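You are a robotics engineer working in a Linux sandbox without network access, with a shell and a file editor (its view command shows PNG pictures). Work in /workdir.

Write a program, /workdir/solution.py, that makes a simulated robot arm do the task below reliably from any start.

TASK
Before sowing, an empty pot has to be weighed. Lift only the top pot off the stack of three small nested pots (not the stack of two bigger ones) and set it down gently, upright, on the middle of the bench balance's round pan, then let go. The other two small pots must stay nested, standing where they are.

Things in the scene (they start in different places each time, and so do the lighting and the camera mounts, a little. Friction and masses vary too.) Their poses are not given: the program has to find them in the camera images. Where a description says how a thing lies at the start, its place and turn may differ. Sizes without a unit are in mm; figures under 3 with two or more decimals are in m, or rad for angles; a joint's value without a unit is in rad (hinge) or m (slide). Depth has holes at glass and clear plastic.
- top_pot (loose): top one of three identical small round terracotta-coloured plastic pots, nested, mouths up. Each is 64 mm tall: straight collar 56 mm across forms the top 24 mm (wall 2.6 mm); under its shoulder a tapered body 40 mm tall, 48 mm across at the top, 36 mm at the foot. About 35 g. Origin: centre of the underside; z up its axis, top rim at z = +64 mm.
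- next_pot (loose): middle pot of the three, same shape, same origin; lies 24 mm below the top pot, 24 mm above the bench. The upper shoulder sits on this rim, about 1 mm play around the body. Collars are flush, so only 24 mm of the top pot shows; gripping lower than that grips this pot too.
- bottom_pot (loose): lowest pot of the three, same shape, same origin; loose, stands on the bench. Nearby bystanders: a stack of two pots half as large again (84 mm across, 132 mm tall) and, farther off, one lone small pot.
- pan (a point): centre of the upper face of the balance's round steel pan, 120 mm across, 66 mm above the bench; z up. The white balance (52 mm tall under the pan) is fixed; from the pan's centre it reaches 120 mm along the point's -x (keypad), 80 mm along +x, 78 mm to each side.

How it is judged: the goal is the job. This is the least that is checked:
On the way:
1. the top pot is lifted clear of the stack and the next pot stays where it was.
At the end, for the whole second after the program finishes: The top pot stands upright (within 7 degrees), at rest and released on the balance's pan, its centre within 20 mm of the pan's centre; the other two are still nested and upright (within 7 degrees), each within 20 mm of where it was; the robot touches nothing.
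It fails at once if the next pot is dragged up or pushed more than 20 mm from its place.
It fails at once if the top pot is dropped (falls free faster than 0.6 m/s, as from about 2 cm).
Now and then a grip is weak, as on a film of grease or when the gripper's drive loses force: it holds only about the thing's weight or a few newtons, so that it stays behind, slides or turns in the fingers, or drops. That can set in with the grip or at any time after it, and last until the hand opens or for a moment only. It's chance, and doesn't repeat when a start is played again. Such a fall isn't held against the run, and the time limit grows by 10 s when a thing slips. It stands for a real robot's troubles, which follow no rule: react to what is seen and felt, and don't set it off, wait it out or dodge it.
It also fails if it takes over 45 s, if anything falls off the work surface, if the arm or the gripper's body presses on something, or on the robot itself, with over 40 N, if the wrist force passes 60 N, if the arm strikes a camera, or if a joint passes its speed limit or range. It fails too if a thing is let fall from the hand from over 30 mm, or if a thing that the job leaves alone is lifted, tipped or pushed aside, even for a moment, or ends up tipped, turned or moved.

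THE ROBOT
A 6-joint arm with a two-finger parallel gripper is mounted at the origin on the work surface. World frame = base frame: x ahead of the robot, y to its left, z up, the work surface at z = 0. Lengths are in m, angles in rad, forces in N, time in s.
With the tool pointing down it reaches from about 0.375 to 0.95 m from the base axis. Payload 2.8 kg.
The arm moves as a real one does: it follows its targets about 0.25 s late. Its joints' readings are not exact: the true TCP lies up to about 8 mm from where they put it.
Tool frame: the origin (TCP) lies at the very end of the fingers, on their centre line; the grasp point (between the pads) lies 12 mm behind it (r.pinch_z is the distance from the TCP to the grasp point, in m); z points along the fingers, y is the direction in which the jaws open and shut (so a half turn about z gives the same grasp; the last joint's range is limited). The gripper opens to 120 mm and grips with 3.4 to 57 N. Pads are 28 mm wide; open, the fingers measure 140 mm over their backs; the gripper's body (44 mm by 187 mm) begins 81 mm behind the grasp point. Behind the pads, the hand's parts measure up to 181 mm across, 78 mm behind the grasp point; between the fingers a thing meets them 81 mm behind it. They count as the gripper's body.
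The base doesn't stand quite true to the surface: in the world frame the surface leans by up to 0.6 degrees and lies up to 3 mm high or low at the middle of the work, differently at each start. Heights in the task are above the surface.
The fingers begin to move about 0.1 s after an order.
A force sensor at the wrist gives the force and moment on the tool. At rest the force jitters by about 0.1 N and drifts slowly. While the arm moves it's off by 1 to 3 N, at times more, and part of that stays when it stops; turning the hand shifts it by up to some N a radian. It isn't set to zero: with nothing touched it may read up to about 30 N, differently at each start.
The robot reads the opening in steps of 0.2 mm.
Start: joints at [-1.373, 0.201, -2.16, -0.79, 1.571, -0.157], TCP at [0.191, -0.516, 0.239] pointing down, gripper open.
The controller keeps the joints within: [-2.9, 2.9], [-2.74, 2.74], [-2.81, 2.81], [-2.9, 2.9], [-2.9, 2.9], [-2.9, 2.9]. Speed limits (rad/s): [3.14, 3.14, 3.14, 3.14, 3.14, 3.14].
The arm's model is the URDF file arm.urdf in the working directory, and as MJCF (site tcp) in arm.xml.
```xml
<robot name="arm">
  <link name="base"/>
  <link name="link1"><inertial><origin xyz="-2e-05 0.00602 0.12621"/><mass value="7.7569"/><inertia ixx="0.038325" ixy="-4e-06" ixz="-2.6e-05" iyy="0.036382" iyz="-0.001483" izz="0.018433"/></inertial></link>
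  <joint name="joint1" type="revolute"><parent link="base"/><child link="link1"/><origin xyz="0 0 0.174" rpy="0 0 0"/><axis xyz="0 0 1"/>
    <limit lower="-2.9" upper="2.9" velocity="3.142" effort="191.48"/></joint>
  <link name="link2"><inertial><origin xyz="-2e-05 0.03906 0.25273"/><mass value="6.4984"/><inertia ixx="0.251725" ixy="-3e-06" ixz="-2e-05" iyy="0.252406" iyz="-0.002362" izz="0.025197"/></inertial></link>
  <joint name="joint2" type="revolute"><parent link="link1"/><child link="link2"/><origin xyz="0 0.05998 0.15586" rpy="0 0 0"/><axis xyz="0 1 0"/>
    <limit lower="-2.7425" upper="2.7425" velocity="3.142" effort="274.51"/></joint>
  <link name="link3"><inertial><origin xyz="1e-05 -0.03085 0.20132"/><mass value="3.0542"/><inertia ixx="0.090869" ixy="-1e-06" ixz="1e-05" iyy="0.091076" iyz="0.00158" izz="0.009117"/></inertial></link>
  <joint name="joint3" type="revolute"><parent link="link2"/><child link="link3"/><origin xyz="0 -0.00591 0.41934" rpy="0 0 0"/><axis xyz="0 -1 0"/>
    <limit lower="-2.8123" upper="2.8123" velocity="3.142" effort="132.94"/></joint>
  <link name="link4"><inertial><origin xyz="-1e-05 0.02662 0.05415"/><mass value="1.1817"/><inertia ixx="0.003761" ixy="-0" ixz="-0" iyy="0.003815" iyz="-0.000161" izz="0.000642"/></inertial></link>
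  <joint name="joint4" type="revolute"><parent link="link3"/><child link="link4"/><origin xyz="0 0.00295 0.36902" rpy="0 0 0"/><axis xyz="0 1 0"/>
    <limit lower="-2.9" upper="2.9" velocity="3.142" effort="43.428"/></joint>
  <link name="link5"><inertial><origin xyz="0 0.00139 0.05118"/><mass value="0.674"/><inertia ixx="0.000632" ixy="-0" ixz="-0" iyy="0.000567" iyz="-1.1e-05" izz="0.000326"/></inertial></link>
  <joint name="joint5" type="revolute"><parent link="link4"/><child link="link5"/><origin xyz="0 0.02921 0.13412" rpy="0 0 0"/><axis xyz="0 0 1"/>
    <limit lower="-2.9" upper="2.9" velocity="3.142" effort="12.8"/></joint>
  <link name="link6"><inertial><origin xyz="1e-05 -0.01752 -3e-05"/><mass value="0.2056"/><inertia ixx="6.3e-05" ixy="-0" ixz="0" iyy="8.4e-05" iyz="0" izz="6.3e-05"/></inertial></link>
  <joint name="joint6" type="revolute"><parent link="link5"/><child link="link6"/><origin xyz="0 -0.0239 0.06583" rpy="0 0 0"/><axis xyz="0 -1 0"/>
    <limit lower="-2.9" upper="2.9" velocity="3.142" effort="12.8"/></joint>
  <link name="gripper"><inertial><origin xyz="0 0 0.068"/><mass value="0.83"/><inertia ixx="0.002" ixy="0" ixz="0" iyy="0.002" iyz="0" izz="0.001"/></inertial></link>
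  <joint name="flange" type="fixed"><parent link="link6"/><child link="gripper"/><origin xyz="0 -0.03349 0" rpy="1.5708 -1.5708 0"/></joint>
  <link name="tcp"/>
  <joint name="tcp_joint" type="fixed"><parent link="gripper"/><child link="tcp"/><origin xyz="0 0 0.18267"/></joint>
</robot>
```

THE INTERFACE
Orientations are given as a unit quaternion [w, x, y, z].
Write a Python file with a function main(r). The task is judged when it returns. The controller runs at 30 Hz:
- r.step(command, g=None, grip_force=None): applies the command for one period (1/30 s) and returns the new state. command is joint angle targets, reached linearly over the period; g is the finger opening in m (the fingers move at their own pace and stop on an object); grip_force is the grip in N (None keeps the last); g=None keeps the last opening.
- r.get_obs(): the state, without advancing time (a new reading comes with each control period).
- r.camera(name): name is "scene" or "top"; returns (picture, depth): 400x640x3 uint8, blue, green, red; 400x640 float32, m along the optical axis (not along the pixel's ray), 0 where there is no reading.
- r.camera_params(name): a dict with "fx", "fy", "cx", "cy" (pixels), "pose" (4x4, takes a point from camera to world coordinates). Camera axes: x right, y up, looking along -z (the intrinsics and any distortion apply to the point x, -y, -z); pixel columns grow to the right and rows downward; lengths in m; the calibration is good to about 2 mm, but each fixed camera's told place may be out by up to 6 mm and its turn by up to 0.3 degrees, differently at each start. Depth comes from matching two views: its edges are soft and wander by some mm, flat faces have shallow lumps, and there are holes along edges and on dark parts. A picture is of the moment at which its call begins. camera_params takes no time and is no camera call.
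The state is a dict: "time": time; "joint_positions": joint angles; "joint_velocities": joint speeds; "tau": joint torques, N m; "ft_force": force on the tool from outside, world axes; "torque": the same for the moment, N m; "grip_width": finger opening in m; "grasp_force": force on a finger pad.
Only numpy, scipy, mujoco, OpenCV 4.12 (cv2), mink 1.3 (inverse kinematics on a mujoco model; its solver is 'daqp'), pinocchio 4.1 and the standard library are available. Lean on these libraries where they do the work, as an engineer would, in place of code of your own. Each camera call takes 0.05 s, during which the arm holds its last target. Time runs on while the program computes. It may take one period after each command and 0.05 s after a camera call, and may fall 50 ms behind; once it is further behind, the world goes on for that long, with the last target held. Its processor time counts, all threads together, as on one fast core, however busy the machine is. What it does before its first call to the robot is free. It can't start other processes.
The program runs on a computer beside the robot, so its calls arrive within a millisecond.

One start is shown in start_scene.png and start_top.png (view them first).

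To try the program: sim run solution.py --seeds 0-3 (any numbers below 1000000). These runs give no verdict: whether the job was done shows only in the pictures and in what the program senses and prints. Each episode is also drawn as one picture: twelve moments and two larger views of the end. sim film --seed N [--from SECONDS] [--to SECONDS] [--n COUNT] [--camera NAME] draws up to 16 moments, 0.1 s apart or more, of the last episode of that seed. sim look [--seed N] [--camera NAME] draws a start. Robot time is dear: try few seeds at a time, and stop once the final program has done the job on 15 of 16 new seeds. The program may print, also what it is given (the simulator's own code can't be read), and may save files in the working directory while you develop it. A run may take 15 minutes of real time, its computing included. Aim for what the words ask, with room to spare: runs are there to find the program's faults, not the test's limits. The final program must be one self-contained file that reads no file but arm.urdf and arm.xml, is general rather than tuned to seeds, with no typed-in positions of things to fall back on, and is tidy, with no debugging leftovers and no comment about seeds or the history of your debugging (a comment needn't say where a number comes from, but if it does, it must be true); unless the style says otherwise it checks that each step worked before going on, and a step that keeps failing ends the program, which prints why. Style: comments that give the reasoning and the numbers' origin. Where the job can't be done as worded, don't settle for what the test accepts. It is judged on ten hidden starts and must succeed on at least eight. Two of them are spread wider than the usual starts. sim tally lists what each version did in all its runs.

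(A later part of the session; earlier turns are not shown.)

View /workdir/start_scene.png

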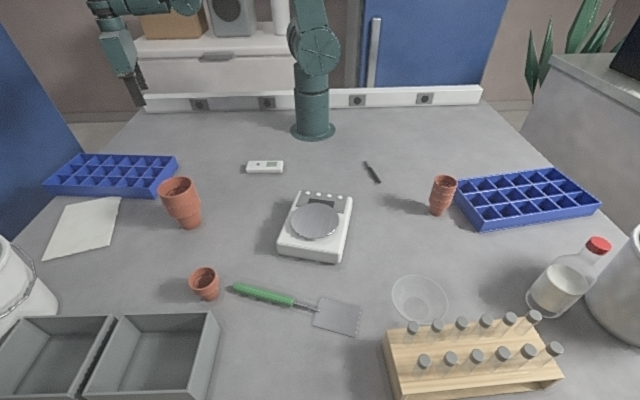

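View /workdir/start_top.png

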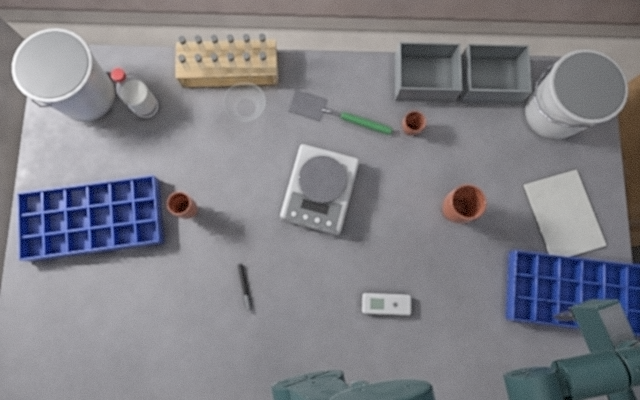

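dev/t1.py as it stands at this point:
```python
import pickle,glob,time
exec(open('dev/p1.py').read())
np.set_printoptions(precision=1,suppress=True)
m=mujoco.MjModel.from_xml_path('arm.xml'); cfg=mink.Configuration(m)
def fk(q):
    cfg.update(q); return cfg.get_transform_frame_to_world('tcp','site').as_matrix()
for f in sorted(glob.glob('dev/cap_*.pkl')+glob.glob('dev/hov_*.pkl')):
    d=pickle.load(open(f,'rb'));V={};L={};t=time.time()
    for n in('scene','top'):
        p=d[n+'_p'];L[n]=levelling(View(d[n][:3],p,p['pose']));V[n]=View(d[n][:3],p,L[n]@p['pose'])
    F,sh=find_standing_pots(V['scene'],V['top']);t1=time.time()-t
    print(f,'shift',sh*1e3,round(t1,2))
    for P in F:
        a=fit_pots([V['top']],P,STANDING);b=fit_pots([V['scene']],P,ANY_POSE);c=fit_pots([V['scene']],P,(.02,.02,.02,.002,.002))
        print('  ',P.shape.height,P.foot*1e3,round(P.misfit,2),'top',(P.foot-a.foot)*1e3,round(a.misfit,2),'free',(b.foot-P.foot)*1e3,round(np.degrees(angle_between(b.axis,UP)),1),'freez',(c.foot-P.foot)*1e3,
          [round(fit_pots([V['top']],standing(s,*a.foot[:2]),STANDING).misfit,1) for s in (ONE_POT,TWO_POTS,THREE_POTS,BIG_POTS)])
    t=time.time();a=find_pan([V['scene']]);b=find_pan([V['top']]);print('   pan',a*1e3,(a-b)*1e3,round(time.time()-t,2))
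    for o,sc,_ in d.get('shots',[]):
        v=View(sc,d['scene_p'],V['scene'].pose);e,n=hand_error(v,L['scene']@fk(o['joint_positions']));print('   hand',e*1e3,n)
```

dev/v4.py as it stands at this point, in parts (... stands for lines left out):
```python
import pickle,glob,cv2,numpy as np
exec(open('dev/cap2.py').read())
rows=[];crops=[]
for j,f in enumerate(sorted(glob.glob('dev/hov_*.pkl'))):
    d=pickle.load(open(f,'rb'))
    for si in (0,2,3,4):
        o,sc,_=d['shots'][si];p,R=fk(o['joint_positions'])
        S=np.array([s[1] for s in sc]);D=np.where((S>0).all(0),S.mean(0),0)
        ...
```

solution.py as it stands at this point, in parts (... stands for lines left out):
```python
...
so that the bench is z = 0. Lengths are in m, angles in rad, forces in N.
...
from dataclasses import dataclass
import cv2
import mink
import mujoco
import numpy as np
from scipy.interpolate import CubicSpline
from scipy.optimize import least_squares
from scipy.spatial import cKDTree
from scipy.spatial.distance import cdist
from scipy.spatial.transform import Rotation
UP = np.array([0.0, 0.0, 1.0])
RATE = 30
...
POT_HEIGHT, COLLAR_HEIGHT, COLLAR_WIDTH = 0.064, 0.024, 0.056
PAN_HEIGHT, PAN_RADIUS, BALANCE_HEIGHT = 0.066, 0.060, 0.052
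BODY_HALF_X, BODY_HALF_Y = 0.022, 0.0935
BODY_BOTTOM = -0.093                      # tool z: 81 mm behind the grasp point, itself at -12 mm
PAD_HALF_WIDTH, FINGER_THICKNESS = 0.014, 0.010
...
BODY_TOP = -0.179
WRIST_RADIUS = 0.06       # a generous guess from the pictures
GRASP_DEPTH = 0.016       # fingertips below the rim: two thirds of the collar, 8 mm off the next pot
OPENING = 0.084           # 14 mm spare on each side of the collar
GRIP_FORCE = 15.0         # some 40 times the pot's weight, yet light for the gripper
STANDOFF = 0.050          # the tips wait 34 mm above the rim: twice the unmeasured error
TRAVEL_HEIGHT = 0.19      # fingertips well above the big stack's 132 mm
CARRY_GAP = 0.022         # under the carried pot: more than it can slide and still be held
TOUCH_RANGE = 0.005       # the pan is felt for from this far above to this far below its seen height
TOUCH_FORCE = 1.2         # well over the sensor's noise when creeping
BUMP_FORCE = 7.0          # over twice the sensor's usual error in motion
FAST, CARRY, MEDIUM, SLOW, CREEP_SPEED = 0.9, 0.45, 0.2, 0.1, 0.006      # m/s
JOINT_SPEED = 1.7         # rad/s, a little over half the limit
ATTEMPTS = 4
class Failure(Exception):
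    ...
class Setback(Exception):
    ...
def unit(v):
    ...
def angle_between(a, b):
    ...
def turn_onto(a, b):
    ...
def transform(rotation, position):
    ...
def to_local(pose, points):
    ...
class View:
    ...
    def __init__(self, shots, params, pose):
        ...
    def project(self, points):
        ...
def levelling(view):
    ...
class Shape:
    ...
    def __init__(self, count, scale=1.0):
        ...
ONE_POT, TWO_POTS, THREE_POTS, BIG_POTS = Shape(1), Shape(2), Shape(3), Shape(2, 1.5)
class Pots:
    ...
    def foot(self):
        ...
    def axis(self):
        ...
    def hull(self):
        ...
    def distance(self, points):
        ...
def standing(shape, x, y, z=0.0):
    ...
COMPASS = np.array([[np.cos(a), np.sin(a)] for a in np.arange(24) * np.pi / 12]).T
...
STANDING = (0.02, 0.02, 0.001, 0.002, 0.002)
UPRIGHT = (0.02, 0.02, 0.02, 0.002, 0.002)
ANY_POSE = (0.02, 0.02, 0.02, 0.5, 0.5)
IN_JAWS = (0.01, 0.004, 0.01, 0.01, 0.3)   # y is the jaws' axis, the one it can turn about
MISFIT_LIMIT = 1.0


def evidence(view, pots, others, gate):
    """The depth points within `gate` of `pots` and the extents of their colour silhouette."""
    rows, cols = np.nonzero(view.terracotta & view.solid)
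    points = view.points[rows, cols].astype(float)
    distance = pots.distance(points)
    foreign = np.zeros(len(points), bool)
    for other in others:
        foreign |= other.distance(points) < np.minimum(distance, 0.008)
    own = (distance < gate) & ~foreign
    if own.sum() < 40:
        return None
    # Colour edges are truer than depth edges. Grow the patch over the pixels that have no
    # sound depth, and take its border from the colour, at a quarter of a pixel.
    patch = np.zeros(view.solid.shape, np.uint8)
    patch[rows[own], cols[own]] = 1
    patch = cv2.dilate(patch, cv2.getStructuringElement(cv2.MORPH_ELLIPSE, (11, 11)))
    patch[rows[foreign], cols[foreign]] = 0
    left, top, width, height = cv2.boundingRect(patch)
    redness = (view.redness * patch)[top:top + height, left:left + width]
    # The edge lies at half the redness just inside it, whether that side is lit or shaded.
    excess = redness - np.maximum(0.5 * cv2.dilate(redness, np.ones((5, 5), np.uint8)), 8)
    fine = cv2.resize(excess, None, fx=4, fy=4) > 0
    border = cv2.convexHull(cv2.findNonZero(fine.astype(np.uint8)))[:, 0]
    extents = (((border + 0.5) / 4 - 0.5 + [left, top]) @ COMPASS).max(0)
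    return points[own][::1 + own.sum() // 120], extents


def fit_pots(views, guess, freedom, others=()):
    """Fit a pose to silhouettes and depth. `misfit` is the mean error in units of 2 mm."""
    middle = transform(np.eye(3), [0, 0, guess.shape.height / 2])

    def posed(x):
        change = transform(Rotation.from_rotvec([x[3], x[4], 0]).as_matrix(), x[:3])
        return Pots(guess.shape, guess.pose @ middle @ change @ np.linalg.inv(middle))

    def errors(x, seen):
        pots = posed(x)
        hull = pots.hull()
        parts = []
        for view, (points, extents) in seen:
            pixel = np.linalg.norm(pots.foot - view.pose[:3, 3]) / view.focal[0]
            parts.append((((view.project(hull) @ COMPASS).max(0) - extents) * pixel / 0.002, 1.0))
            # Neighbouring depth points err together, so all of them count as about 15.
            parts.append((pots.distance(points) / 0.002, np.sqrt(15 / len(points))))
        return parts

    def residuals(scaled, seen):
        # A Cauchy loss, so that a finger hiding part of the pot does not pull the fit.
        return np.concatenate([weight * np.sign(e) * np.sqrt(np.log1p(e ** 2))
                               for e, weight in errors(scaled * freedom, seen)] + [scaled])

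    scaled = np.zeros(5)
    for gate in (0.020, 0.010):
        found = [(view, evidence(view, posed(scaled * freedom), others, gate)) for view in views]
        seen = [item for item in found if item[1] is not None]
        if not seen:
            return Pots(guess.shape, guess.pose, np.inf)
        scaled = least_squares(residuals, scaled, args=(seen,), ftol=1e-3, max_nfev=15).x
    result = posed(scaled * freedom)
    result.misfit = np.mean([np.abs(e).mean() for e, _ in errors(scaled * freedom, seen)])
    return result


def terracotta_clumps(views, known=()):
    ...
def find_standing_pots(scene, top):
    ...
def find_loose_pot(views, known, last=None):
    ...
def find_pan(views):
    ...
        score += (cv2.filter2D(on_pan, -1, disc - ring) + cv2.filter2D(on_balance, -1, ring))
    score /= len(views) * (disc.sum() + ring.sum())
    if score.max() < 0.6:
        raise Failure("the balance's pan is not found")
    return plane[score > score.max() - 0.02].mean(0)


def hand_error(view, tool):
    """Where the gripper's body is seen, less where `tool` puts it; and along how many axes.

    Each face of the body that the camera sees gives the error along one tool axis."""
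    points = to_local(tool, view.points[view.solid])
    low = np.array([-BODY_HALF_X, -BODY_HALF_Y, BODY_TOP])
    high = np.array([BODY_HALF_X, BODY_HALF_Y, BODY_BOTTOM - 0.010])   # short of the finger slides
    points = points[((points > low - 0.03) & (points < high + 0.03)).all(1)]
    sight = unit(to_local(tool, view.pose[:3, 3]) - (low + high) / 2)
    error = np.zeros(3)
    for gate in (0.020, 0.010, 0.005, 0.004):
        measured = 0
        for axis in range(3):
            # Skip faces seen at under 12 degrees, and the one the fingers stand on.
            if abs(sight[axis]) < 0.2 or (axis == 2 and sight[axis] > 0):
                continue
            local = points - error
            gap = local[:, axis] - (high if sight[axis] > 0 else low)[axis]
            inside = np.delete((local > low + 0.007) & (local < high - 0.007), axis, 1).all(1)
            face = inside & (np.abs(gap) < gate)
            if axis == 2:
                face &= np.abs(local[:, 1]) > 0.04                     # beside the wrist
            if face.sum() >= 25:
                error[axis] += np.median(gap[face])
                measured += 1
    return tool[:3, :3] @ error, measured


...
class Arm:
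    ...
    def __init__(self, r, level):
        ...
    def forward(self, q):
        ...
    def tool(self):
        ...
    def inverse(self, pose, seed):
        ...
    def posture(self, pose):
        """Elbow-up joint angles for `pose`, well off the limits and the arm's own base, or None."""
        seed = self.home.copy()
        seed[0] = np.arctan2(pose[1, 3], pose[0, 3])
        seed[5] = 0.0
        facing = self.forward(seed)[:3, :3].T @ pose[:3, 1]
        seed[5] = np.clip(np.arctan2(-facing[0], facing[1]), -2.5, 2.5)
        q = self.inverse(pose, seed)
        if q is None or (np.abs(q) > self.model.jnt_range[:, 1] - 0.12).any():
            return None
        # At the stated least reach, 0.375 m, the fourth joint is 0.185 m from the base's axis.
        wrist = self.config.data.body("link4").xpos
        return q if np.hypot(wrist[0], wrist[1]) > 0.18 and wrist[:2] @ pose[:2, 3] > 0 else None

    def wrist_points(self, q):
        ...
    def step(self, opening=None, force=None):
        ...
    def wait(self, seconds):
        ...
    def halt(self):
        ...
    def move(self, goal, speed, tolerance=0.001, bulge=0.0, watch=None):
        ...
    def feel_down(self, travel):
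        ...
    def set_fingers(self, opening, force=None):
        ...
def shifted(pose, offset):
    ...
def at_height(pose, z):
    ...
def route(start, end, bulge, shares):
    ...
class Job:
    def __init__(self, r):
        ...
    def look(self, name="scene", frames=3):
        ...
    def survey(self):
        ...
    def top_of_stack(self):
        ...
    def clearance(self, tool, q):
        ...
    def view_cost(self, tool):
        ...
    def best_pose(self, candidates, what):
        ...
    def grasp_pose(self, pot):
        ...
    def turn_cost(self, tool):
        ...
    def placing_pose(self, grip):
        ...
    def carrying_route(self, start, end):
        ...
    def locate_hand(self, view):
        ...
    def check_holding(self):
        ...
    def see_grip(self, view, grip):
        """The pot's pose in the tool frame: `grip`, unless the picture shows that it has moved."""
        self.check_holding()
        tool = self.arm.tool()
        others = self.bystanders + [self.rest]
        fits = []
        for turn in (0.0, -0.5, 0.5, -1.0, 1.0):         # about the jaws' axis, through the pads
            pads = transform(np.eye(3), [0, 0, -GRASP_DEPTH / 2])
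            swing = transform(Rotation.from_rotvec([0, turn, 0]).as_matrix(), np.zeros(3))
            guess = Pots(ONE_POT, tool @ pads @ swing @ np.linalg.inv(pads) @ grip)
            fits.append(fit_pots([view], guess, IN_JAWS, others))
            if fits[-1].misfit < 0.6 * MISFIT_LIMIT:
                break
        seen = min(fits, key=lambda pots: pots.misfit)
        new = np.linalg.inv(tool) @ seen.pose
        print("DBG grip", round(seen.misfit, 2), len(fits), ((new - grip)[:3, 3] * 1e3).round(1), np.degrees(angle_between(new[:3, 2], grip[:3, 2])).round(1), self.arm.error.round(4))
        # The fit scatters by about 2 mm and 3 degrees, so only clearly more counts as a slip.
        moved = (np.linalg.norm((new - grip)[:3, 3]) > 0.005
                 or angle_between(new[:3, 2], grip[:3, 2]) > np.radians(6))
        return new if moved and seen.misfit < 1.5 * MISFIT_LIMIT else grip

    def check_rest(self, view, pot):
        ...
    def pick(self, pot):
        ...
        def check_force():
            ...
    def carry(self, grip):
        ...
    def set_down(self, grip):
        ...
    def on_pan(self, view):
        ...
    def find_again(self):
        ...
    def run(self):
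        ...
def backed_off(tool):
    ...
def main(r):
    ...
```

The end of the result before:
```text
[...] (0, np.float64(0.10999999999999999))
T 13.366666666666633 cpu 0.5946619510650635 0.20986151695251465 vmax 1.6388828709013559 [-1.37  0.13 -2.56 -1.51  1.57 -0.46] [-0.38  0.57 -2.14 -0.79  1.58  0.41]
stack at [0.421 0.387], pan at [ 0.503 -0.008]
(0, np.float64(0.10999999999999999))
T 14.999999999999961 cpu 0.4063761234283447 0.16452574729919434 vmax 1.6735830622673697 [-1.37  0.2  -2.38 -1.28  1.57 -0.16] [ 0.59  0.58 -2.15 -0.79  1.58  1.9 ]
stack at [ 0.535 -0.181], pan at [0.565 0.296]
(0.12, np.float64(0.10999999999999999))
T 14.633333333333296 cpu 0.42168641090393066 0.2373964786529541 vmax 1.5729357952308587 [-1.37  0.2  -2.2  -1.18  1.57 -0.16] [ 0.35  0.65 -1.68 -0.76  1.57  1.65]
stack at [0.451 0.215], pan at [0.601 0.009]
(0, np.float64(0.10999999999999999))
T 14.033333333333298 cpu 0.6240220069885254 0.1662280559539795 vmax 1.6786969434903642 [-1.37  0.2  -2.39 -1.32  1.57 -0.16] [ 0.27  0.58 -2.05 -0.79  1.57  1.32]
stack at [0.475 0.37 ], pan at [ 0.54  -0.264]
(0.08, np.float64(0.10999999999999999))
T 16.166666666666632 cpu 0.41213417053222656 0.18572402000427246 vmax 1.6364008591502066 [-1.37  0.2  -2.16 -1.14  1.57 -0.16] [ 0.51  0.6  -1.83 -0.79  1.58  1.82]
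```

```bash
cd /workdir; sed -i 's/the fourth joint is 0.185 m/the fourth joint is 0.175 m/; s/wrist\[1\]) > 0.18 /wrist[1]) > 0.17 /' solution.py
cat > dev/wrap.py <<'E'

import pickle as _p, time as _t
class _Rec:
    def __init__(s,r): s.r=r;s.log=[];s.shots=[];s.pinch_z=r.pinch_z;s.o=r.get_obs()
    def get_obs(s): return s.r.get_obs()
    def camera_params(s,n): return s.r.camera_params(n)
    def camera(s,n):
        x=s.r.camera(n);s.shots.append((n,s.o,x));return x
    def step(s,c,g=None,f=None):
        s.o=s.r.step(c,g,f);s.log.append((np.array(c),g,s.o));return s.o
_main=main
def main(r):
    R=_Rec(r)
    try:_main(R)
    finally:
        P={n:r.camera_params(n) for n in('scene','top')}
        n='/workdir/dev/run_%06d.pkl'%int(P['scene']['pose'][0,3]*1e6%1e6);print(n)
        _p.dump(dict(log=R.log,shots=R.shots,P=P),open(n,'wb'))
E
cat solution.py dev/wrap.py > dev/s.py; sim run dev/s.py --seeds 0-2
```

```text
seed 0: stopped at 27.21 s: the program stopped with an error, or used up its computing time (27.21 s, 6.11 s of it while the program computed)
  peaks (forces smoothed over 0.04 s; joint_speed as a share of its limit): {'wrist_N': 2.44, 'joint_speed': 0.51}
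  printed:
    Traceback (most recent call last):
      File "/workdir/dev/s.py", line 818, in main
        _p.dump(dict(log=R.log,shots=R.shots,P=P),open(n,'wb'))
        ~~~~~~~^^^^^^^^^^^^^^^^^^^^^^^^^^^^^^^^^^^^^^^^^^^^^^^^
    OSError: [Errno 27] File too large
    stack at [0.448 0.313], pan at [ 0.539 -0.308]
    DBG hand True [-3.2 -1.5  5.7] 3.9
    DBG hand True [-3.2 -1.4  6.2] 4.8
    DBG width 0.05589 14.953008016909735 [0.  0.4 0.8] 6.7
    DBG grip 1.35 5 [6.  1.6 2.1] 2.4 [-0.0032 -0.0014  0.0062]
    DBG rest 0.73 [-2.5 -0.8  1.4]
    DBG grip 0.76 5 [-4.4  0.4 -3. ] 2.6 [-0.003   0.0026  0.0019]
    the pot has shifted in the fingers; adjusting
    DBG grip 0.77 5 [-3.7 -1.2 -1.4] 4.4 [-0.003   0.0019  0.0022]
    DBG touch True [ 0.1 -0.4  0.9] 15.6
    DBG final 1.95 [1.9 2.8 0.7]
    16.9 s: the pot does not stand in the middle of the pan
    DBG again 2.4027450388626024 0.5101054760998658
    stopped: the pot is not found at rest anywhere in view
    /workdir/dev/run_062514.pkl
seed 1: stopped at 45.00 s: out of time (45.0 s, 3.72 s of it while the program computed)
  peaks (forces smoothed over 0.04 s; joint_speed as a share of its limit): {'wrist_N': 2.62, 'joint_speed': 0.5}
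  printed:
    stack at [0.62  0.086], pan at [ 0.532 -0.262]
    DBG hand True [-1.7  1.8 -5.4] 3.5
    DBG hand True [-1.3  1.5 -4.9] 4.6
    DBG width 0.05543 14.9852766454282 [-0.3 -0.2  0.9] 6.5
    DBG grip 1.02 5 [ 8.9  0.4 -0.6] 6.1 [-0.0013  0.0015 -0.0049]
    DBG rest 0.43 [-1.6 -0.7  0.2]
    DBG grip 1.02 5 [-6.6  0.8 -0.4] 0.9 [ 0.0008  0.0035 -0.006 ]
    the pot has shifted in the fingers; adjusting
    DBG grip 1.08 5 [-1.3 -0.5 -0.5] 3.7 [ 0.0006  0.0034 -0.0056]
    DBG touch True [ 0.2 -0.2  2.5] 13.4
    DBG final 1.74 [ 1.2  2.5 -0.3]
    14.8 s: the pot does not stand in the middle of the pan
    DBG again 2.011483497024578 0.37790734804686477
    DBG loose [ 0.5322 -0.2605  0.0651] [-0.  0.  1.] 1.2385681827293098 18.1667
    DBG final 1.68 [1.9 3.  0. ]
    DBG hand True [ 0.5  3.7 -5.9] 21.4
    DBG width 0.0552 14.994198493659496 [-0.4  0.4  0.9] 23.3
    DBG grip 1.05 5 [-0.4  0.4 -2.5] 0.9 [ 0.0005  0.0037 -0.0059]
    DBG rest 0.4 [-1.3 -0.7  0.2]
    DBG grip 1.09 5 [ 0.4  0.4 -2.6] 2.0 [ 0.0006  0.0039 -0.0064]
    DBG touch True [ 0.1 -0.1 -1.4] 28.3
    DBG final 1.71 [-0.7  0.8 -0.1]
    29.7 s: the pot does not stand in the middle of the pan
    DBG again 2.0083732672585035 0.3612509690666108
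    DBG loose [ 0.5303 -0.2621  0.0652] [-0.  0.  1.] 1.208500921376518 33.125
    DBG final 1.66 [0.1 1.1 0.1]
    DBG hand True [ 0.5  3.8 -6.1] 36.4
    DBG width 0.054970000000000005 14.99366829637438 [-0.3  0.6  0.9] 38.4
    DBG grip 1.06 5 [-0.1  0.8 -2.1] 0.5 [ 0.0005  0.0038 -0.0061]
    DBG rest 0.35 [-1.5 -0.7  0. ]
    DBG grip 1.07 5 [ 3.1  2.2 -1.7] 11.4 [ 0.0007  0.0038 -0.0064]
    the pot has shifted in the fingers; adjusting
    DBG grip 1.02 5 [-3.  -1.4 -0. ] 7.3 [ 0.0003  0.0029 -0.0062]
    the pot has shifted in the fingers; adjusting
    DBG grip 1.05 5 [2.6 0.6 0.6] 1.5 [ 0.0008  0.0048 -0.0058]
seed 2: stopped at 45.00 s: out of time (45.0 s, 4.19 s of it while the program computed)
  peaks (forces smoothed over 0.04 s; joint_speed as a share of its limit): {'wrist_N': 3.55, 'joint_speed': 0.52}
  printed:
    stack at [ 0.568 -0.327], pan at [0.504 0.308]
    DBG hand True [-3.4  6.1 -7.3] 3.3
    DBG hand True [-3.3  6.  -7.3] 4.4
    DBG width 0.054740000000000004 14.955308352364227 [ 0.  -0.1  0.4] 6.6
    DBG grip 2.02 5 [-6.   1.8  0.9] 3.7 [-0.0033  0.006  -0.0073]
    DBG rest 0.67 [-2.4  0.5  1. ]
    DBG grip 0.95 5 [ 1.8  0.6 -1.2] 3.2 [-0.0055  0.0033 -0.0043]
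    DBG touch True [ 0.7  0.2 -0.8] 14.9
    DBG final 1.94 [ 1.3 -1.8  0. ]
    16.2 s: the pot does not stand in the middle of the pan
    DBG again 2.2517374858416446 0.3699213780806726
    DBG loose [0.5029 0.2982 0.0679] [0.03 0.15 0.99] 1.3867617549568614 20.325
    DBG final 1.7 [ 1.6 -2.4  0.4]
    DBG hand True [-5.1  3.7 -4. ] 24.3
    DBG width 0.05543 14.851100345420036 [ 0.1 -0.5  1. ] 26.2
    DBG grip 0.86 5 [-8.3  0.5  0.2] 12.8 [-0.0051  0.0037 -0.004 ]
    DBG rest 0.38 [-2.   0.8  0.8]
    DBG grip 0.77 5 [-0.7 -0.2  1.9] 0.9 [-0.0055  0.0041 -0.0032]
    DBG touch True [0.2 0.3 2.8] 30.7
    DBG final 1.76 [ 5.  -0.9  0.4]
    32.0 s: the pot does not stand in the middle of the pan
    DBG again 2.2147686254109615 0.357371885908327
    DBG loose [0.5079 0.307  0.0671] [-0.  0.  1.] 1.2933733779488708 36.1917
    DBG final 1.6 [ 5.2 -1.   0.5]
    DBG hand True [-5.4  3.1 -4. ] 40.1
    DBG width 0.0552 14.99831716530025 [-0.1 -0.2  0.9] 41.9
    DBG grip 1.0 5 [-1.6  1.2  0.7] 4.4 [-0.0054  0.0031 -0.004 ]
    DBG rest 0.33 [-2.   0.9  0.9]
    DBG grip 1.32 5 [-1.6  1.2  1.3] 5.3 [-0.0055  0.0035 -0.0042]
seed 0 drawn, picture: /workdir/pics/film_15_0.png
seed 1 drawn, picture: /workdir/pics/film_15_1.png
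seed 2 drawn, picture: /workdir/pics/film_15_2.png
3 run
```

View /workdir/pics/film_15_0.png

```bash
cd /workdir; ls -la dev/run*; wc -l solution.py
```

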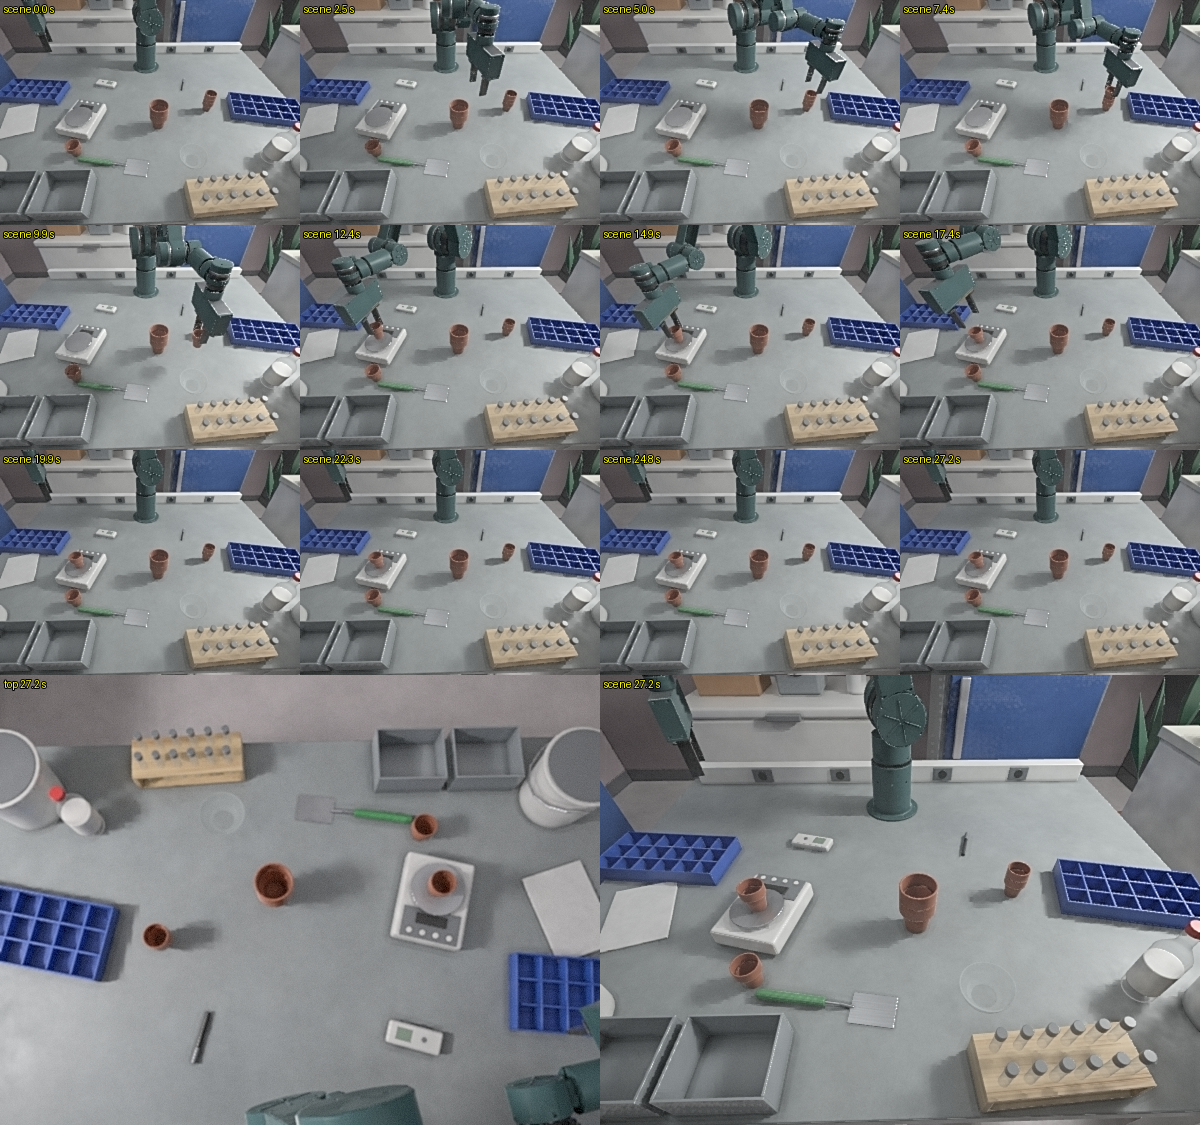

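```text
-rw-r--r-- 1 agent agent 67108864 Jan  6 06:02 dev/run_062514.pkl
800 solution.py
```

```bash
cd /workdir; rm dev/run_*; python3 - <<'E'
s=open('dev/wrap.py').read()
s=s.replace("_p.dump(dict(log=R.log,shots=R.shots,P=P),open(n,'wb'))","_p.dump(dict(log=R.log,shots=[(a,o,(x[0],(x[1]*1e4).clip(0,65000).round().astype('u2'))) for a,o,x in R.shots[:48]],P=P,fits=_F),open(n,'wb'))")
s=s.replace("_main=main","""_F=[]
_sg=Job.see_grip
def _see(s,v,g):
    _F.append((len(s.r.shots),s.arm.tool(),g,s.rest.pose,s.pan,s.poses['scene']));return _sg(s,v,g)
Job.see_grip=_see
_main=main""")
open('dev/wrap.py','w').write(s)
E
(cat solution.py dev/wrap.py; echo ATTEMPTS=1) > dev/s.py; sim run dev/s.py --seeds 2-5
```

```text
seed 2: ran (18.14 s, 0.81 s of it while the program computed)
  peaks (forces smoothed over 0.04 s; joint_speed as a share of its limit): {'wrist_N': 1.22, 'joint_speed': 0.49}
  printed:
    stack at [ 0.568 -0.327], pan at [0.504 0.309]
    DBG hand True [-3.3  6.2 -7.6] 3.4
    DBG hand True [-3.2  5.7 -7.2] 4.4
    DBG width 0.054740000000000004 14.955002558708657 [-0.2 -0.1  1. ] 7.2
    DBG grip 2.09 5 [-4.4  2.5  1.8] 1.8 [-0.0032  0.0057 -0.0072]
    DBG rest 0.57 [-1.9  0.6  1. ]
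    DBG grip 0.84 5 [ 2.7  1.4 -1.1] 2.0 [-0.0054  0.0032 -0.0043]
    DBG touch True [ 0.7  0.  -0.7] 15.4
    DBG final 2.05 [-0.3 -2.   0.5]
    16.7 s: the pot does not stand in the middle of the pan
    stopped: 1 tries have not worked
    /workdir/dev/run_080653.pkl
seed 3: ran (15.92 s, 0.63 s of it while the program computed)
  peaks (forces smoothed over 0.04 s; joint_speed as a share of its limit): {'wrist_N': 3.0, 'joint_speed': 0.47}
  printed:
    stack at [ 0.437 -0.079], pan at [ 0.487 -0.312]
    DBG hand True [-3.2  3.7 -2.9] 3.0
    DBG hand True [-3.1  3.4 -2.6] 4.0
    DBG width 0.056350000000000004 14.996649893055292 [-0.1  0.1  0.3] 6.0
    DBG grip 1.34 5 [8.9 0.6 0.9] 5.6 [-0.0031  0.0034 -0.0026]
    DBG rest 0.64 [-0.3 -0.4  1.1]
    DBG grip 0.76 5 [-8.2 -2.2 -1.4] 7.5 [-0.0008  0.0042 -0.0036]
    the pot has shifted in the fingers; adjusting
    DBG grip 0.79 5 [1.6 0.2 0.5] 1.2 [-0.0034  0.0044 -0.0036]
    DBG touch True [0.2 0.1 0.4] 13.1
    DBG final 2.52 [2.5 0.6 0.5]
    14.5 s: the pot does not stand in the middle of the pan
    stopped: 1 tries have not worked
    /workdir/dev/run_074951.pkl
seed 4: ran (16.86 s, 0.56 s of it while the program computed)
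  peaks (forces smoothed over 0.04 s; joint_speed as a share of its limit): {'wrist_N': 4.18, 'joint_speed': 0.44}
  printed:
    stack at [ 0.535 -0.18 ], pan at [0.564 0.296]
    DBG hand True [-3.9  3.1  1.5] 3.0
    DBG hand True [-3.5  3.1  1.9] 3.7
    DBG width 0.05612 14.997579033983968 [-0.1 -0.1  0.3] 5.7
    DBG grip 0.86 5 [ 0.  -0.3 -2.1] 2.8 [-0.0035  0.0031  0.0019]
    DBG rest 0.39 [-0.6 -0.3  0.8]
    DBG grip 0.99 5 [ 4.2  0.4 -0.7] 1.5 [-0.0063  0.0016  0.0018]
    DBG touch True [ 0.8  0.5 -0. ] 14.0
    DBG final 1.54 [1.4 0.5 0.8]
    15.4 s: the pot does not stand in the middle of the pan
    stopped: 1 tries have not worked
    /workdir/dev/run_082044.pkl
seed 5: ran (16.66 s, 0.62 s of it while the program computed)
  peaks (forces smoothed over 0.04 s; joint_speed as a share of its limit): {'wrist_N': 2.9, 'joint_speed': 0.51}
  printed:
    stack at [0.421 0.387], pan at [ 0.503 -0.008]
    DBG hand True [-4.6 -0.3 -2.1] 4.2
    DBG hand True [-4.4 -0.5 -1.5] 5.1
    DBG width 0.054970000000000005 14.970609790575981 [-0.3 -0.4  0.7] 7.3
    DBG grip 1.39 5 [3.9 2.  2.2] 0.9 [-0.0044 -0.0005 -0.0015]
    DBG rest 0.98 [-1.8 -0.1  0.7]
    DBG grip 0.77 5 [-4.1  1.7 -0.5] 5.5 [-0.0025  0.0016 -0.0006]
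    DBG touch True [ 0.2 -0.2  0.1] 13.8
    DBG final 2.08 [-0.3  0.9  0.5]
    15.2 s: the pot does not stand in the middle of the pan
    stopped: 1 tries have not worked
    /workdir/dev/run_068845.pkl
seed 2 drawn, picture: /workdir/pics/film_19_2.png
seed 3 drawn, picture: /workdir/pics/film_19_3.png
seed 4 drawn, picture: /workdir/pics/film_19_4.png
seed 5 drawn, picture: /workdir/pics/film_19_5.png
4 run
```

```bash
cd /workdir; cat > dev/t3.py <<'E'
import pickle,glob,time
exec(open('solution.py').read())
np.set_printoptions(precision=1,suppress=True,linewidth=200)
def load(f):
    d=pickle.load(open(f,'rb'));d['S']=[(x[0],x[1].astype('f4')/1e4) for _,_,x in d['shots']];return d
def crop(d,n,v,P,extra=None):
    h=v.project(P.hull());u0,v0=(h.mean(0)-[22,22]).astype(int)
    im=np.mean([s[0] for s in d['S'][n-3:n]],0);o=[]
    dist=P.distance(v.points[v0:v0+48,u0:u0+44].reshape(-1,3)).reshape(48,44)
    dd=cv2.applyColorMap(np.clip(dist*1e4,0,255).astype('u1'),cv2.COLORMAP_TURBO)*v.solid[v0:v0+48,u0:u0+44,None].astype('u1')
    for src in(im.astype('u1')[v0:v0+48,u0:u0+44],cv2.applyColorMap(np.clip(v.redness*3.5,0,255).astype('u1'),cv2.COLORMAP_TURBO)[v0:v0+48,u0:u0+44],dd):
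        c=cv2.resize(src,None,fx=4,fy=4,interpolation=0)
        cv2.polylines(c,[cv2.convexHull(((h-[u0,v0]+.5)*4).astype('i4'))],True,(255,255,255),1);o.append(c)
    return np.hstack(o)
if __name__=='__main__':
  rows=[]
  for f in sorted(glob.glob('dev/run_*.pkl'))[:6]:
    d=load(f);row=[];g0=d['fits'][0][2]
    for n,tool,g,rest,pan,cp in d['fits'][:2]:
        v=View(d['S'][n-3:n],d['P']['scene'],cp);P=Pots(ONE_POT,tool@g0);row.append(crop(d,n,v,P))
        F=fit_pots([v],P,IN_JAWS,[Pots(TWO_POTS,rest)]);new=np.linalg.inv(tool)@F.pose
        R=fit_pots([v],Pots(TWO_POTS,rest),STANDING,[P])
        print('held',round(F.misfit,2),(new-g0)[:3,3]*1e3,round(np.degrees(angle_between(F.axis,P.axis)),1),'rest',round(R.misfit,2),(R.foot-rest[:3,3])*1e3)
    n=len(d['S']);v=View(d['S'][n-3:n],d['P']['scene'],cp);F=fit_pots([v],standing(ONE_POT,*pan),STANDING);row.append(crop(d,n,v,F));print('final',round(F.misfit,2),(F.foot-pan)*1e3)
    rows.append(np.hstack(row))
  cv2.imwrite('dev/a.png',np.vstack(rows))
E
python3 dev/t3.py; cat > dev/t4.py <<'E'
import pickle,glob,sys
exec(open('dev/cap2.py').read())
np.set_printoptions(precision=2,suppress=True,linewidth=200)
d=pickle.load(open(sys.argv[1],'rb'))
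for c,g,o in d['log']:
    if float(sys.argv[2])<o['time']<float(sys.argv[3]): print(round(o['time'],2),round(fk(c)[0][2]*1e3,1),fk(o['joint_positions'])[0]*1e3,o['ft_force'],g,o['grip_width'],round(o['grasp_force'],1))
E
python3 dev/t4.py dev/run_082044.pkl 12.3 14.6
```

View /workdir/dev/a.png

```text
held 1.44 [4.6 1.9 2. ] 1.8 rest 1.0 [-1.9 -0.2  0.6]
held 0.78 [-3.4  1.5 -0.8] 4.8 rest 0.39 [-1.9 -0.4  0.3]
final 2.08 [-0.3  0.9  0.5]
held 1.34 [8.9 0.6 0.9] 5.6 rest 0.64 [-0.3 -0.4  1.1]
held 0.76 [ 0.6 -1.6 -0.4] 1.9 rest 0.4 [-0.4 -0.6  0.6]
final 2.53 [2.5 0.6 0.4]
held 2.11 [-5.6  2.8  1.9] 3.2 rest 0.57 [-1.9  0.6  1. ]
held 0.86 [ 2.4  1.6 -1. ] 2.1 rest 0.39 [-1.7  0.7  0.9]
final 2.05 [-0.3 -2.   0.5]
held 0.86 [ 0.  -0.3 -2.1] 2.8 rest 0.39 [-0.6 -0.3  0.8]
held 0.99 [ 4.2  0.4 -0.7] 1.5 rest 0.45 [-0.3 -0.9  1.1]
final 1.54 [1.3 0.5 0.8]
12.32 122.5 [569.06 293.15 125.64] [-10.42  -1.96  -3.6 ] None 0.05612 15.0
12.36 122.5 [569.04 293.28 124.55] [-10.19  -2.33  -3.82] None 0.05612 15.0
12.39 122.5 [568.94 293.64 123.76] [-10.6   -2.21  -3.76] None 0.05612 15.0
12.43 122.5 [568.94 293.85 123.16] [-10.7   -1.79  -4.22] None 0.05612 15.0
12.46 122.5 [568.99 293.91 122.71] [-10.39  -2.07  -4.04] None 0.05612 15.0
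12.49 122.5 [569.05 293.93 122.4 ] [-10.57  -2.34  -4.19] None 0.05612 15.0
12.53 122.5 [569.1  293.95 122.13] [-10.29  -2.23  -3.95] None 0.05612 15.0
12.56 122.5 [569.15 293.99 121.95] [-10.58  -2.06  -4.17] None 0.05612 15.0
12.59 122.5 [569.18 294.01 121.8 ] [-10.43  -1.98  -3.84] None 0.05612 15.0
12.62 122.5 [569.18 294.02 121.65] [-10.62  -2.01  -3.82] None 0.05612 15.0
12.66 122.5 [569.24 294.   121.57] [-10.71  -1.92  -4.06] None 0.05612 15.0
12.69 122.5 [569.43 294.14 121.58] [-10.49  -1.98  -4.01] None 0.05612 15.0
12.72 122.5 [569.87 294.24 121.84] [-10.55  -1.76  -3.92] None 0.05612 15.0
12.76 122.5 [570.27 294.35 122.14] [-10.53  -1.88  -3.79] None 0.05612 15.0
12.79 122.5 [570.54 294.49 122.32] [-10.15  -2.15  -3.61] None 0.05612 15.0
12.82 122.3 [570.67 294.54 122.39] [-10.52  -2.13  -3.93] None 0.05612 15.0
12.86 122.1 [570.74 294.55 122.38] [-10.58  -2.03  -3.99] None 0.05612 15.0
12.89 121.9 [570.75 294.56 122.32] [-10.46  -1.92  -4.04] None 0.05612 15.0
12.93 121.7 [570.78 294.59 122.28] [-10.81  -2.18  -3.87] None 0.05612 15.0
12.96 121.5 [570.82 294.58 122.21] [-10.7   -2.25  -4.08] None 0.05612 15.0
12.99 121.3 [570.78 294.61 122.11] [-10.3   -2.04  -3.83] None 0.05612 15.0
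13.03 121.1 [570.89 294.59 122.02] [-10.66  -2.24  -3.71] None 0.05612 15.0
13.06 120.9 [571.02 294.64 121.97] [-10.88  -2.32  -4.12] None 0.05612 15.0
13.09 120.7 [571.09 294.69 121.91] [-10.65  -2.23  -3.97] None 0.05612 15.0
13.12 120.5 [571.09 294.67 121.74] [-10.31  -2.24  -4.07] None 0.05612 15.0
13.16 120.3 [571.05 294.67 121.55] [-10.37  -2.13  -4.2 ] None 0.05612 15.0
13.19 120.1 [571.05 294.66 121.34] [-10.87  -2.13  -4.01] None 0.05612 15.0
13.22 119.9 [571.08 294.66 121.17] [-10.61  -2.35  -4.11] None 0.05612 15.0
13.26 119.7 [571.13 294.67 121.01] [-10.56  -1.8   -3.99] None 0.05612 15.0
13.29 119.5 [571.14 294.69 120.85] [-10.51  -1.73  -4.06] None 0.05612 15.0
13.32 119.3 [571.16 294.69 120.66] [-10.74  -2.    -3.57] None 0.05612 15.0
13.36 119.1 [571.15 294.71 120.49] [-10.73  -2.07  -4.02] None 0.05612 15.0
13.39 118.9 [571.19 294.72 120.31] [-10.58  -1.77  -3.94] None 0.05612 15.0
13.43 118.7 [571.22 294.7  120.13] [-10.35  -1.77  -3.84] None 0.05612 15.0
13.46 118.5 [571.22 294.73 119.94] [-10.51  -1.95  -3.93] None 0.05612 15.0
13.49 118.3 [571.27 294.73 119.76] [-10.55  -1.99  -3.83] None 0.05612 15.0
13.53 118.1 [571.29 294.73 119.59] [-10.56  -2.13  -3.73] None 0.05612 15.0
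13.56 117.9 [571.3  294.76 119.4 ] [-10.43  -2.05  -3.98] None 0.05612 15.0
13.59 117.7 [571.35 294.78 119.26] [-10.74  -1.76  -3.78] None 0.05612 15.0
13.62 117.5 [571.34 294.78 119.03] [-10.49  -1.75  -4.02] None 0.05612 15.0
13.66 117.3 [571.38 294.77 118.87] [-10.61  -2.19  -3.6 ] None 0.05612 15.0
13.69 117.1 [571.41 294.8  118.7 ] [-10.38  -1.83  -3.95] None 0.05612 15.0
13.72 116.9 [571.44 294.8  118.53] [-10.66  -2.    -3.7 ] None 0.05612 15.0
13.76 116.7 [571.45 294.79 118.33] [-10.57  -2.17  -3.94] None 0.05612 15.0
13.79 116.5 [571.49 294.8  118.17] [-10.49  -2.23  -4.06] None 0.05612 15.0
13.82 116.3 [571.51 294.82 117.98] [-10.53  -2.16  -3.91] None 0.05612 15.0
13.86 116.1 [571.53 294.82 117.82] [-10.32  -2.4   -4.04] None 0.05612 15.0
13.89 115.9 [571.56 294.85 117.62] [-10.25  -1.94  -3.84] None 0.05612 15.0
13.93 115.7 [571.63 294.88 117.5 ] [-10.53  -2.04  -2.77] None 0.05612 15.0
13.96 115.5 [571.82 294.89 117.51] [-10.71  -1.98  -2.97] None 0.05612 15.0
13.99 115.3 [571.94 294.97 117.5 ] [-11.14  -2.06  -1.42] None 0.05612 15.0
14.03 117.5 [572.07 294.96 117.48] [-11.43  -2.31  -1.2 ] None 0.05612 15.0
14.06 117.5 [572.21 294.99 117.48] [-12.12  -2.47   0.16] 0.084 0.05612 15.0
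14.09 117.5 [572.23 295.04 117.48] [-11.43  -2.37   0.16] 0.084 0.05612 15.0
14.12 117.5 [572.25 295.06 117.48] [-11.77  -2.38  -0.28] 0.084 0.05612 15.0
14.16 117.5 [572.04 295.07 117.23] [-9.93 -1.76 -3.22] 0.084 0.059340000000000004 0.0
14.19 117.5 [571.73 294.88 116.78] [-10.36  -2.    -3.78] 0.084 0.06578 0.0
14.22 117.5 [571.63 294.82 116.69] [-10.54  -2.34  -4.07] 0.084 0.0736 0.0
14.26 117.5 [571.91 294.97 117.03] [-10.32  -1.91  -3.44] 0.084 0.07889 0.0
14.29 117.5 [572.14 295.09 117.35] [-10.33  -2.13  -3.46] 0.084 0.08142 0.0
14.32 117.5 [572.03 295.   117.18] [-10.57  -2.25  -3.64] 0.084 0.0828 0.0
14.36 117.5 [571.78 294.91 116.87] [-10.78  -2.33  -3.77] 0.084 0.08349000000000001 0.0
14.39 117.5 [571.7  294.9  116.79] [-10.91  -2.02  -4.04] 0.084 0.08372 0.0
14.43 117.5 [571.89 294.97 117.03] [-10.44  -2.37  -3.19] 0.084 0.08395 0.0
14.46 117.5 [572.1  295.04 117.27] [-10.33  -2.25  -3.04] 0.084 0.08395 0.0
14.49 117.5 [572.01 294.98 117.14] [-10.77  -2.24  -3.2 ] 0.084 0.08395 0.0
14.53 117.5 [571.78 294.92 116.89] [-10.42  -2.16  -3.57] 0.084 0.08395 0.0
14.56 117.6 [571.75 294.92 116.85] [-10.44  -2.14  -3.62] None 0.08395 0.0
14.59 118.0 [571.91 294.96 117.05] [-10.7   -2.26  -3.51] None 0.08395 0.0
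```

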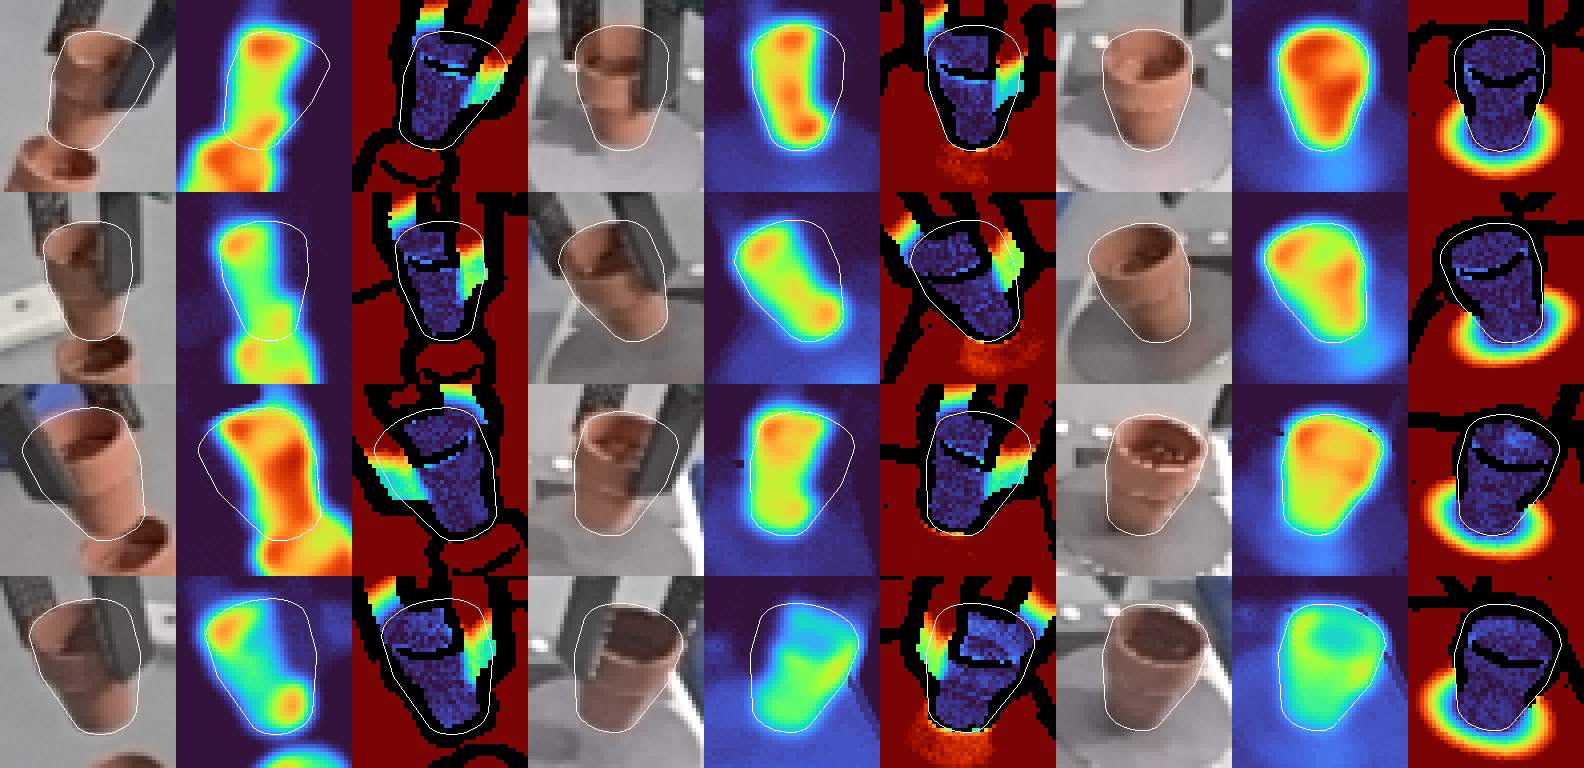

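```bash
cd /workdir; python3 - <<'E'
s=open('solution.py').read()
a=s.index("def evidence(");b=s.index("    rows, cols = np.nonzero(view.terracotta")
s=s[:a]+'''def evidence(view, pots, others, screens, gate):
    """The depth points within `gate` of `pots`, and the extents of their colour silhouette
    (NaN where the outline runs into other pots or behind one of the convex `screens`)."""
'''+s[b:]
a=s.index("    fine = cv2.resize(excess");b=s.index("def fit_pots")
s=s[:a]+'''    fine = (cv2.resize(excess, None, fx=4, fy=4) > 0).astype(np.uint8)
    # Small islands are not the pot but, for instance, its reflection in the pan.
    blobs = cv2.findContours(fine, cv2.RETR_EXTERNAL, cv2.CHAIN_APPROX_SIMPLE)[0]
    border = np.vstack([blob[:, 0] for blob in blobs if cv2.contourArea(blob) >= 0.25 * max(map(cv2.contourArea, blobs))])
    extents = (((border + 0.5) / 4 - 0.5 + [left, top]) @ COMPASS).max(0)

    outline = view.project(pots.hull())
    extremes = outline[(outline @ COMPASS).argmax(0)]
    for corners in [other.hull() for other in others] + list(screens):
        polygon = cv2.convexHull(view.project(corners).astype(np.float32))
        # Colour bleeds over about 2 pixels, and the guess may be one more off.
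        extents[[cv2.pointPolygonTest(polygon, tuple(p), True) > -3 for p in extremes]] = np.nan
    return points[own][::1 + own.sum() // 150], extents


'''+s[b:]
s=s.replace("def fit_pots(views, guess, freedom, others=()):","def fit_pots(views, guess, freedom, others=(), screens=()):")
s=s.replace("""            parts.append((((view.project(hull) @ COMPASS).max(0) - extents) * pixel / 0.002, 1.0))
""","""            excess = (view.project(hull) @ COMPASS).max(0) - extents
            parts.append((excess[~np.isnan(excess)] * pixel / 0.002, 1.0))
""")
s=s.replace("count as about 15","count as about 25").replace("np.sqrt(15 /","np.sqrt(25 /")
s=s.replace("so that a finger hiding part of the pot does not pull the fit","so that a few wrong pixels do not pull the fit")
s=s.replace("""        found = [(view, evidence(view, posed(scaled * freedom), others, gate)) for view in views]
""","""        pots = posed(scaled * freedom)
        found = [(view, evidence(view, pots, others, screens, gate)) for view in views]
""")
s=s.replace("for e, _ in errors(scaled * freedom, seen)])","for e, _ in errors(scaled * freedom, seen) if len(e)])")
s=s.replace('''def hand_error(''','''def near_finger(view, tool):
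    """The corners of the finger that stands between the camera and a held pot."""
    side = np.sign(to_local(tool, view.pose[:3, 3])[1])
    corners = [(x, side * (COLLAR_WIDTH / 2 + y), z) for x in (-PAD_HALF_WIDTH, PAD_HALF_WIDTH)
               for y in (0, FINGER_THICKNESS) for z in (BODY_BOTTOM, 0)]
    return np.array(corners) @ tool[:3, :3].T + tool[:3, 3]


def hand_error(''')
s=s.replace("fit_pots([view], guess, IN_JAWS, others)","fit_pots([view], guess, IN_JAWS, others, [near_finger(view, tool)])")
open('solution.py','w').write(s)
s=open('dev/t3.py').read()
s=s.replace("[Pots(TWO_POTS,rest)]);new","[Pots(TWO_POTS,rest)],[near_finger(v,tool)]);new")
s=s.replace("        R=fit","""        for dz,ry in((.01,0),(.004,.3),(0,-.5)):
            G=fit_pots([v],Pots(ONE_POT,tool@transform(Rotation.from_rotvec([0,ry,0]).as_matrix(),[0,0,dz])@g0),IN_JAWS,[Pots(TWO_POTS,rest)],[near_finger(v,tool)]);print('      ',round(G.misfit,2),(G.foot-P.foot)*1e3,round(np.degrees(angle_between(G.axis,P.axis)),1))
        R=fit""")
open('dev/t3.py','w').write(s)
s=open('dev/t1.py').read().replace('dev/p1.py','solution.py');open('dev/t1.py','w').write(s)
E
python3 dev/t3.py;  OMP_NUM_THREADS=1 python3 dev/t1.py | sed 's/np.float64//g' | grep -E "0.112|shift"
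```

```text
       0.96 [ 0.1 -3.7  4.2] 3.1
       0.76 [ 0.2 -4.6  4.3] 4.1
       0.8 [-0.5 -1.1  3.8] 0.1
held 0.76 [ 3.8  0.9 -4.3] 3.3 rest 0.61 [-1.6 -0.4  0.5]
       0.45 [-2.4  1.2  1.6] 2.3
       0.48 [-0.3  0.3  2.4] 0.4
       0.45 [-2.9  1.6  1.6] 3.2
held 0.48 [-0.6 -0.  -2.4] 0.2 rest 0.41 [-2.  -0.3  0.2]
final 2.1 [-0.2  0.9  0.5]
       0.3 [ 1.4 -0.8  2.5] 0.5
       0.36 [ 3.7 -3.4  2.5] 3.3
       0.56 [-0.4  0.9  2.6] 3.5
held 0.26 [-0.5 -0.3 -2.5] 2.8 rest 0.44 [ 0.1 -0.4  0.7]
       0.44 [ 0.7  0.8 -0.2] 0.3
       0.44 [ 1.3  0.7 -0. ] 0.7
       0.44 [ 0.5  1.  -0.1] 0.6
held 0.44 [ 0.6 -1.   0. ] 0.2 rest 0.4 [-0.1 -0.7  0.8]
final 2.5 [2.6 0.7 0.5]
       2.49 [-0.7  3.4  6.3] 1.7
       2.45 [-2.  -1.5  6.5] 4.0
       1.99 [0.  9.9 9. ] 9.5
held 2.34 [-3.8  1.8 -6.4] 2.5 rest 0.39 [-1.5  0.7  0.7]
       0.45 [-0.5 -3.1  1.6] 0.8
       0.45 [ 0.1 -4.1  2.2] 0.5
       0.45 [-0.5 -2.9  1.7] 1.1
held 0.45 [ 3.2  1.1 -1.9] 0.5 rest 0.39 [-1.5  0.8  1. ]
final 2.03 [ 0.2 -2.3  0.7]
       0.34 [0.7 0.5 2.9] 1.9
       0.35 [0.9 0.4 3. ] 1.5
       0.34 [0.3 0.7 2.8] 2.5
held 0.34 [ 0.4 -0.8 -3. ] 1.8 rest 0.38 [-0.4 -0.2  0.9]
       0.87 [ 3.4  0.1 -2.2] 0.1
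       0.87 [ 3.9  0.3 -1.7] 0.5
       1.09 [-1.9 -2.1  0.3] 6.4
held 0.87 [ 4.1  0.7 -0.7] 1.5 rest 0.44 [-0.1 -0.7  1.2]
final 1.48 [2.5 0.5 1. ]
dev/cap_1799214708078.pkl shift [ 5.8 -9.2  0. ] 0.39
   0.112 [619.9  85.9   0.1] 0.3 top [ 5.9 -9.2 -0.7] 0.6 free [-0.4  0.5 -0. ] 0.5 freez [ 0.  -0.   0.1] [(4.1), (1.9), (0.6), (4.8)]
dev/cap_1799214708190.pkl shift [-9.  3.  0.] 0.59
   0.112 [ 568.2 -326.9    0.9] 0.38 top [-8.4  3.1 -0.3] 0.56 free [-0.6  0.9  0.8] 1.0 freez [0.3 0.3 0.7] [(2.4), (2.1), (0.6), (4.8)]
dev/cap_1799214708275.pkl shift [-6.9 -0.9  0. ] 0.67
   0.112 [448.5 313.2   1.1] 0.44 top [-7.2 -0.7  0.2] 0.49 free [-0.7  0.4  0.7] 1.2 freez [ 0.3 -0.2  0.9] [(2.8), (1.9), (0.5), (5.1)]
dev/cap_1799214708330.pkl shift [-1.5  5.3  0. ] 0.5
   0.112 [436.7 -79.5   0.6] 0.45 top [-0.9  5.2 -0.1] 0.64 free [-1.5  0.3  0.2] 1.6 freez [0.2 0.  0.5] [(2.7), (1.7), (0.6), (4.8)]
dev/cap_1799214717243.pkl shift [-0.1 -0.3  0. ] 0.45
   0.112 [420.6 387.4   0.3] 0.38 top [-2.8 -1.1 -0.5] 0.73 free [-0.7  0.8  0. ] 0.9 freez [ 0.1 -0.   0.3] [(3.5), (2.4), (0.7), (4.9)]
dev/cap_1799214717268.pkl shift [2. 1. 0.] 0.45
   0.112 [ 534.9 -180.5    1. ] 0.37 top [ 2.3 -0.5 -0.2] 0.56 free [-0.6 -0.3  0.5] 0.7 freez [0.3 0.1 0.9] [(2.6), (2.0), (0.6), (4.7)]
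dev/hov_1799214869822.pkl shift [3.4 3.  0. ] 0.43
   0.112 [451.2 215.    0.9] 0.39 top [ 3.3  1.9 -0.1] 0.56 free [ 0.6 -0.1  0.8] 0.3 freez [ 0.2 -0.1  0.8] [inf, (2.0), (0.6), (4.9)]
dev/hov_1799214870390.pkl shift [-0.9  3.2  0. ] 0.45
   0.112 [475.4 370.2   0.6] 0.41 top [ 1.7  1.7 -1.2] 0.7 free [ 0.6 -0.6  0.6] 0.5 freez [ 0.3 -0.3  0.6] [(2.7), (2.5), (0.7), (4.6)]
```

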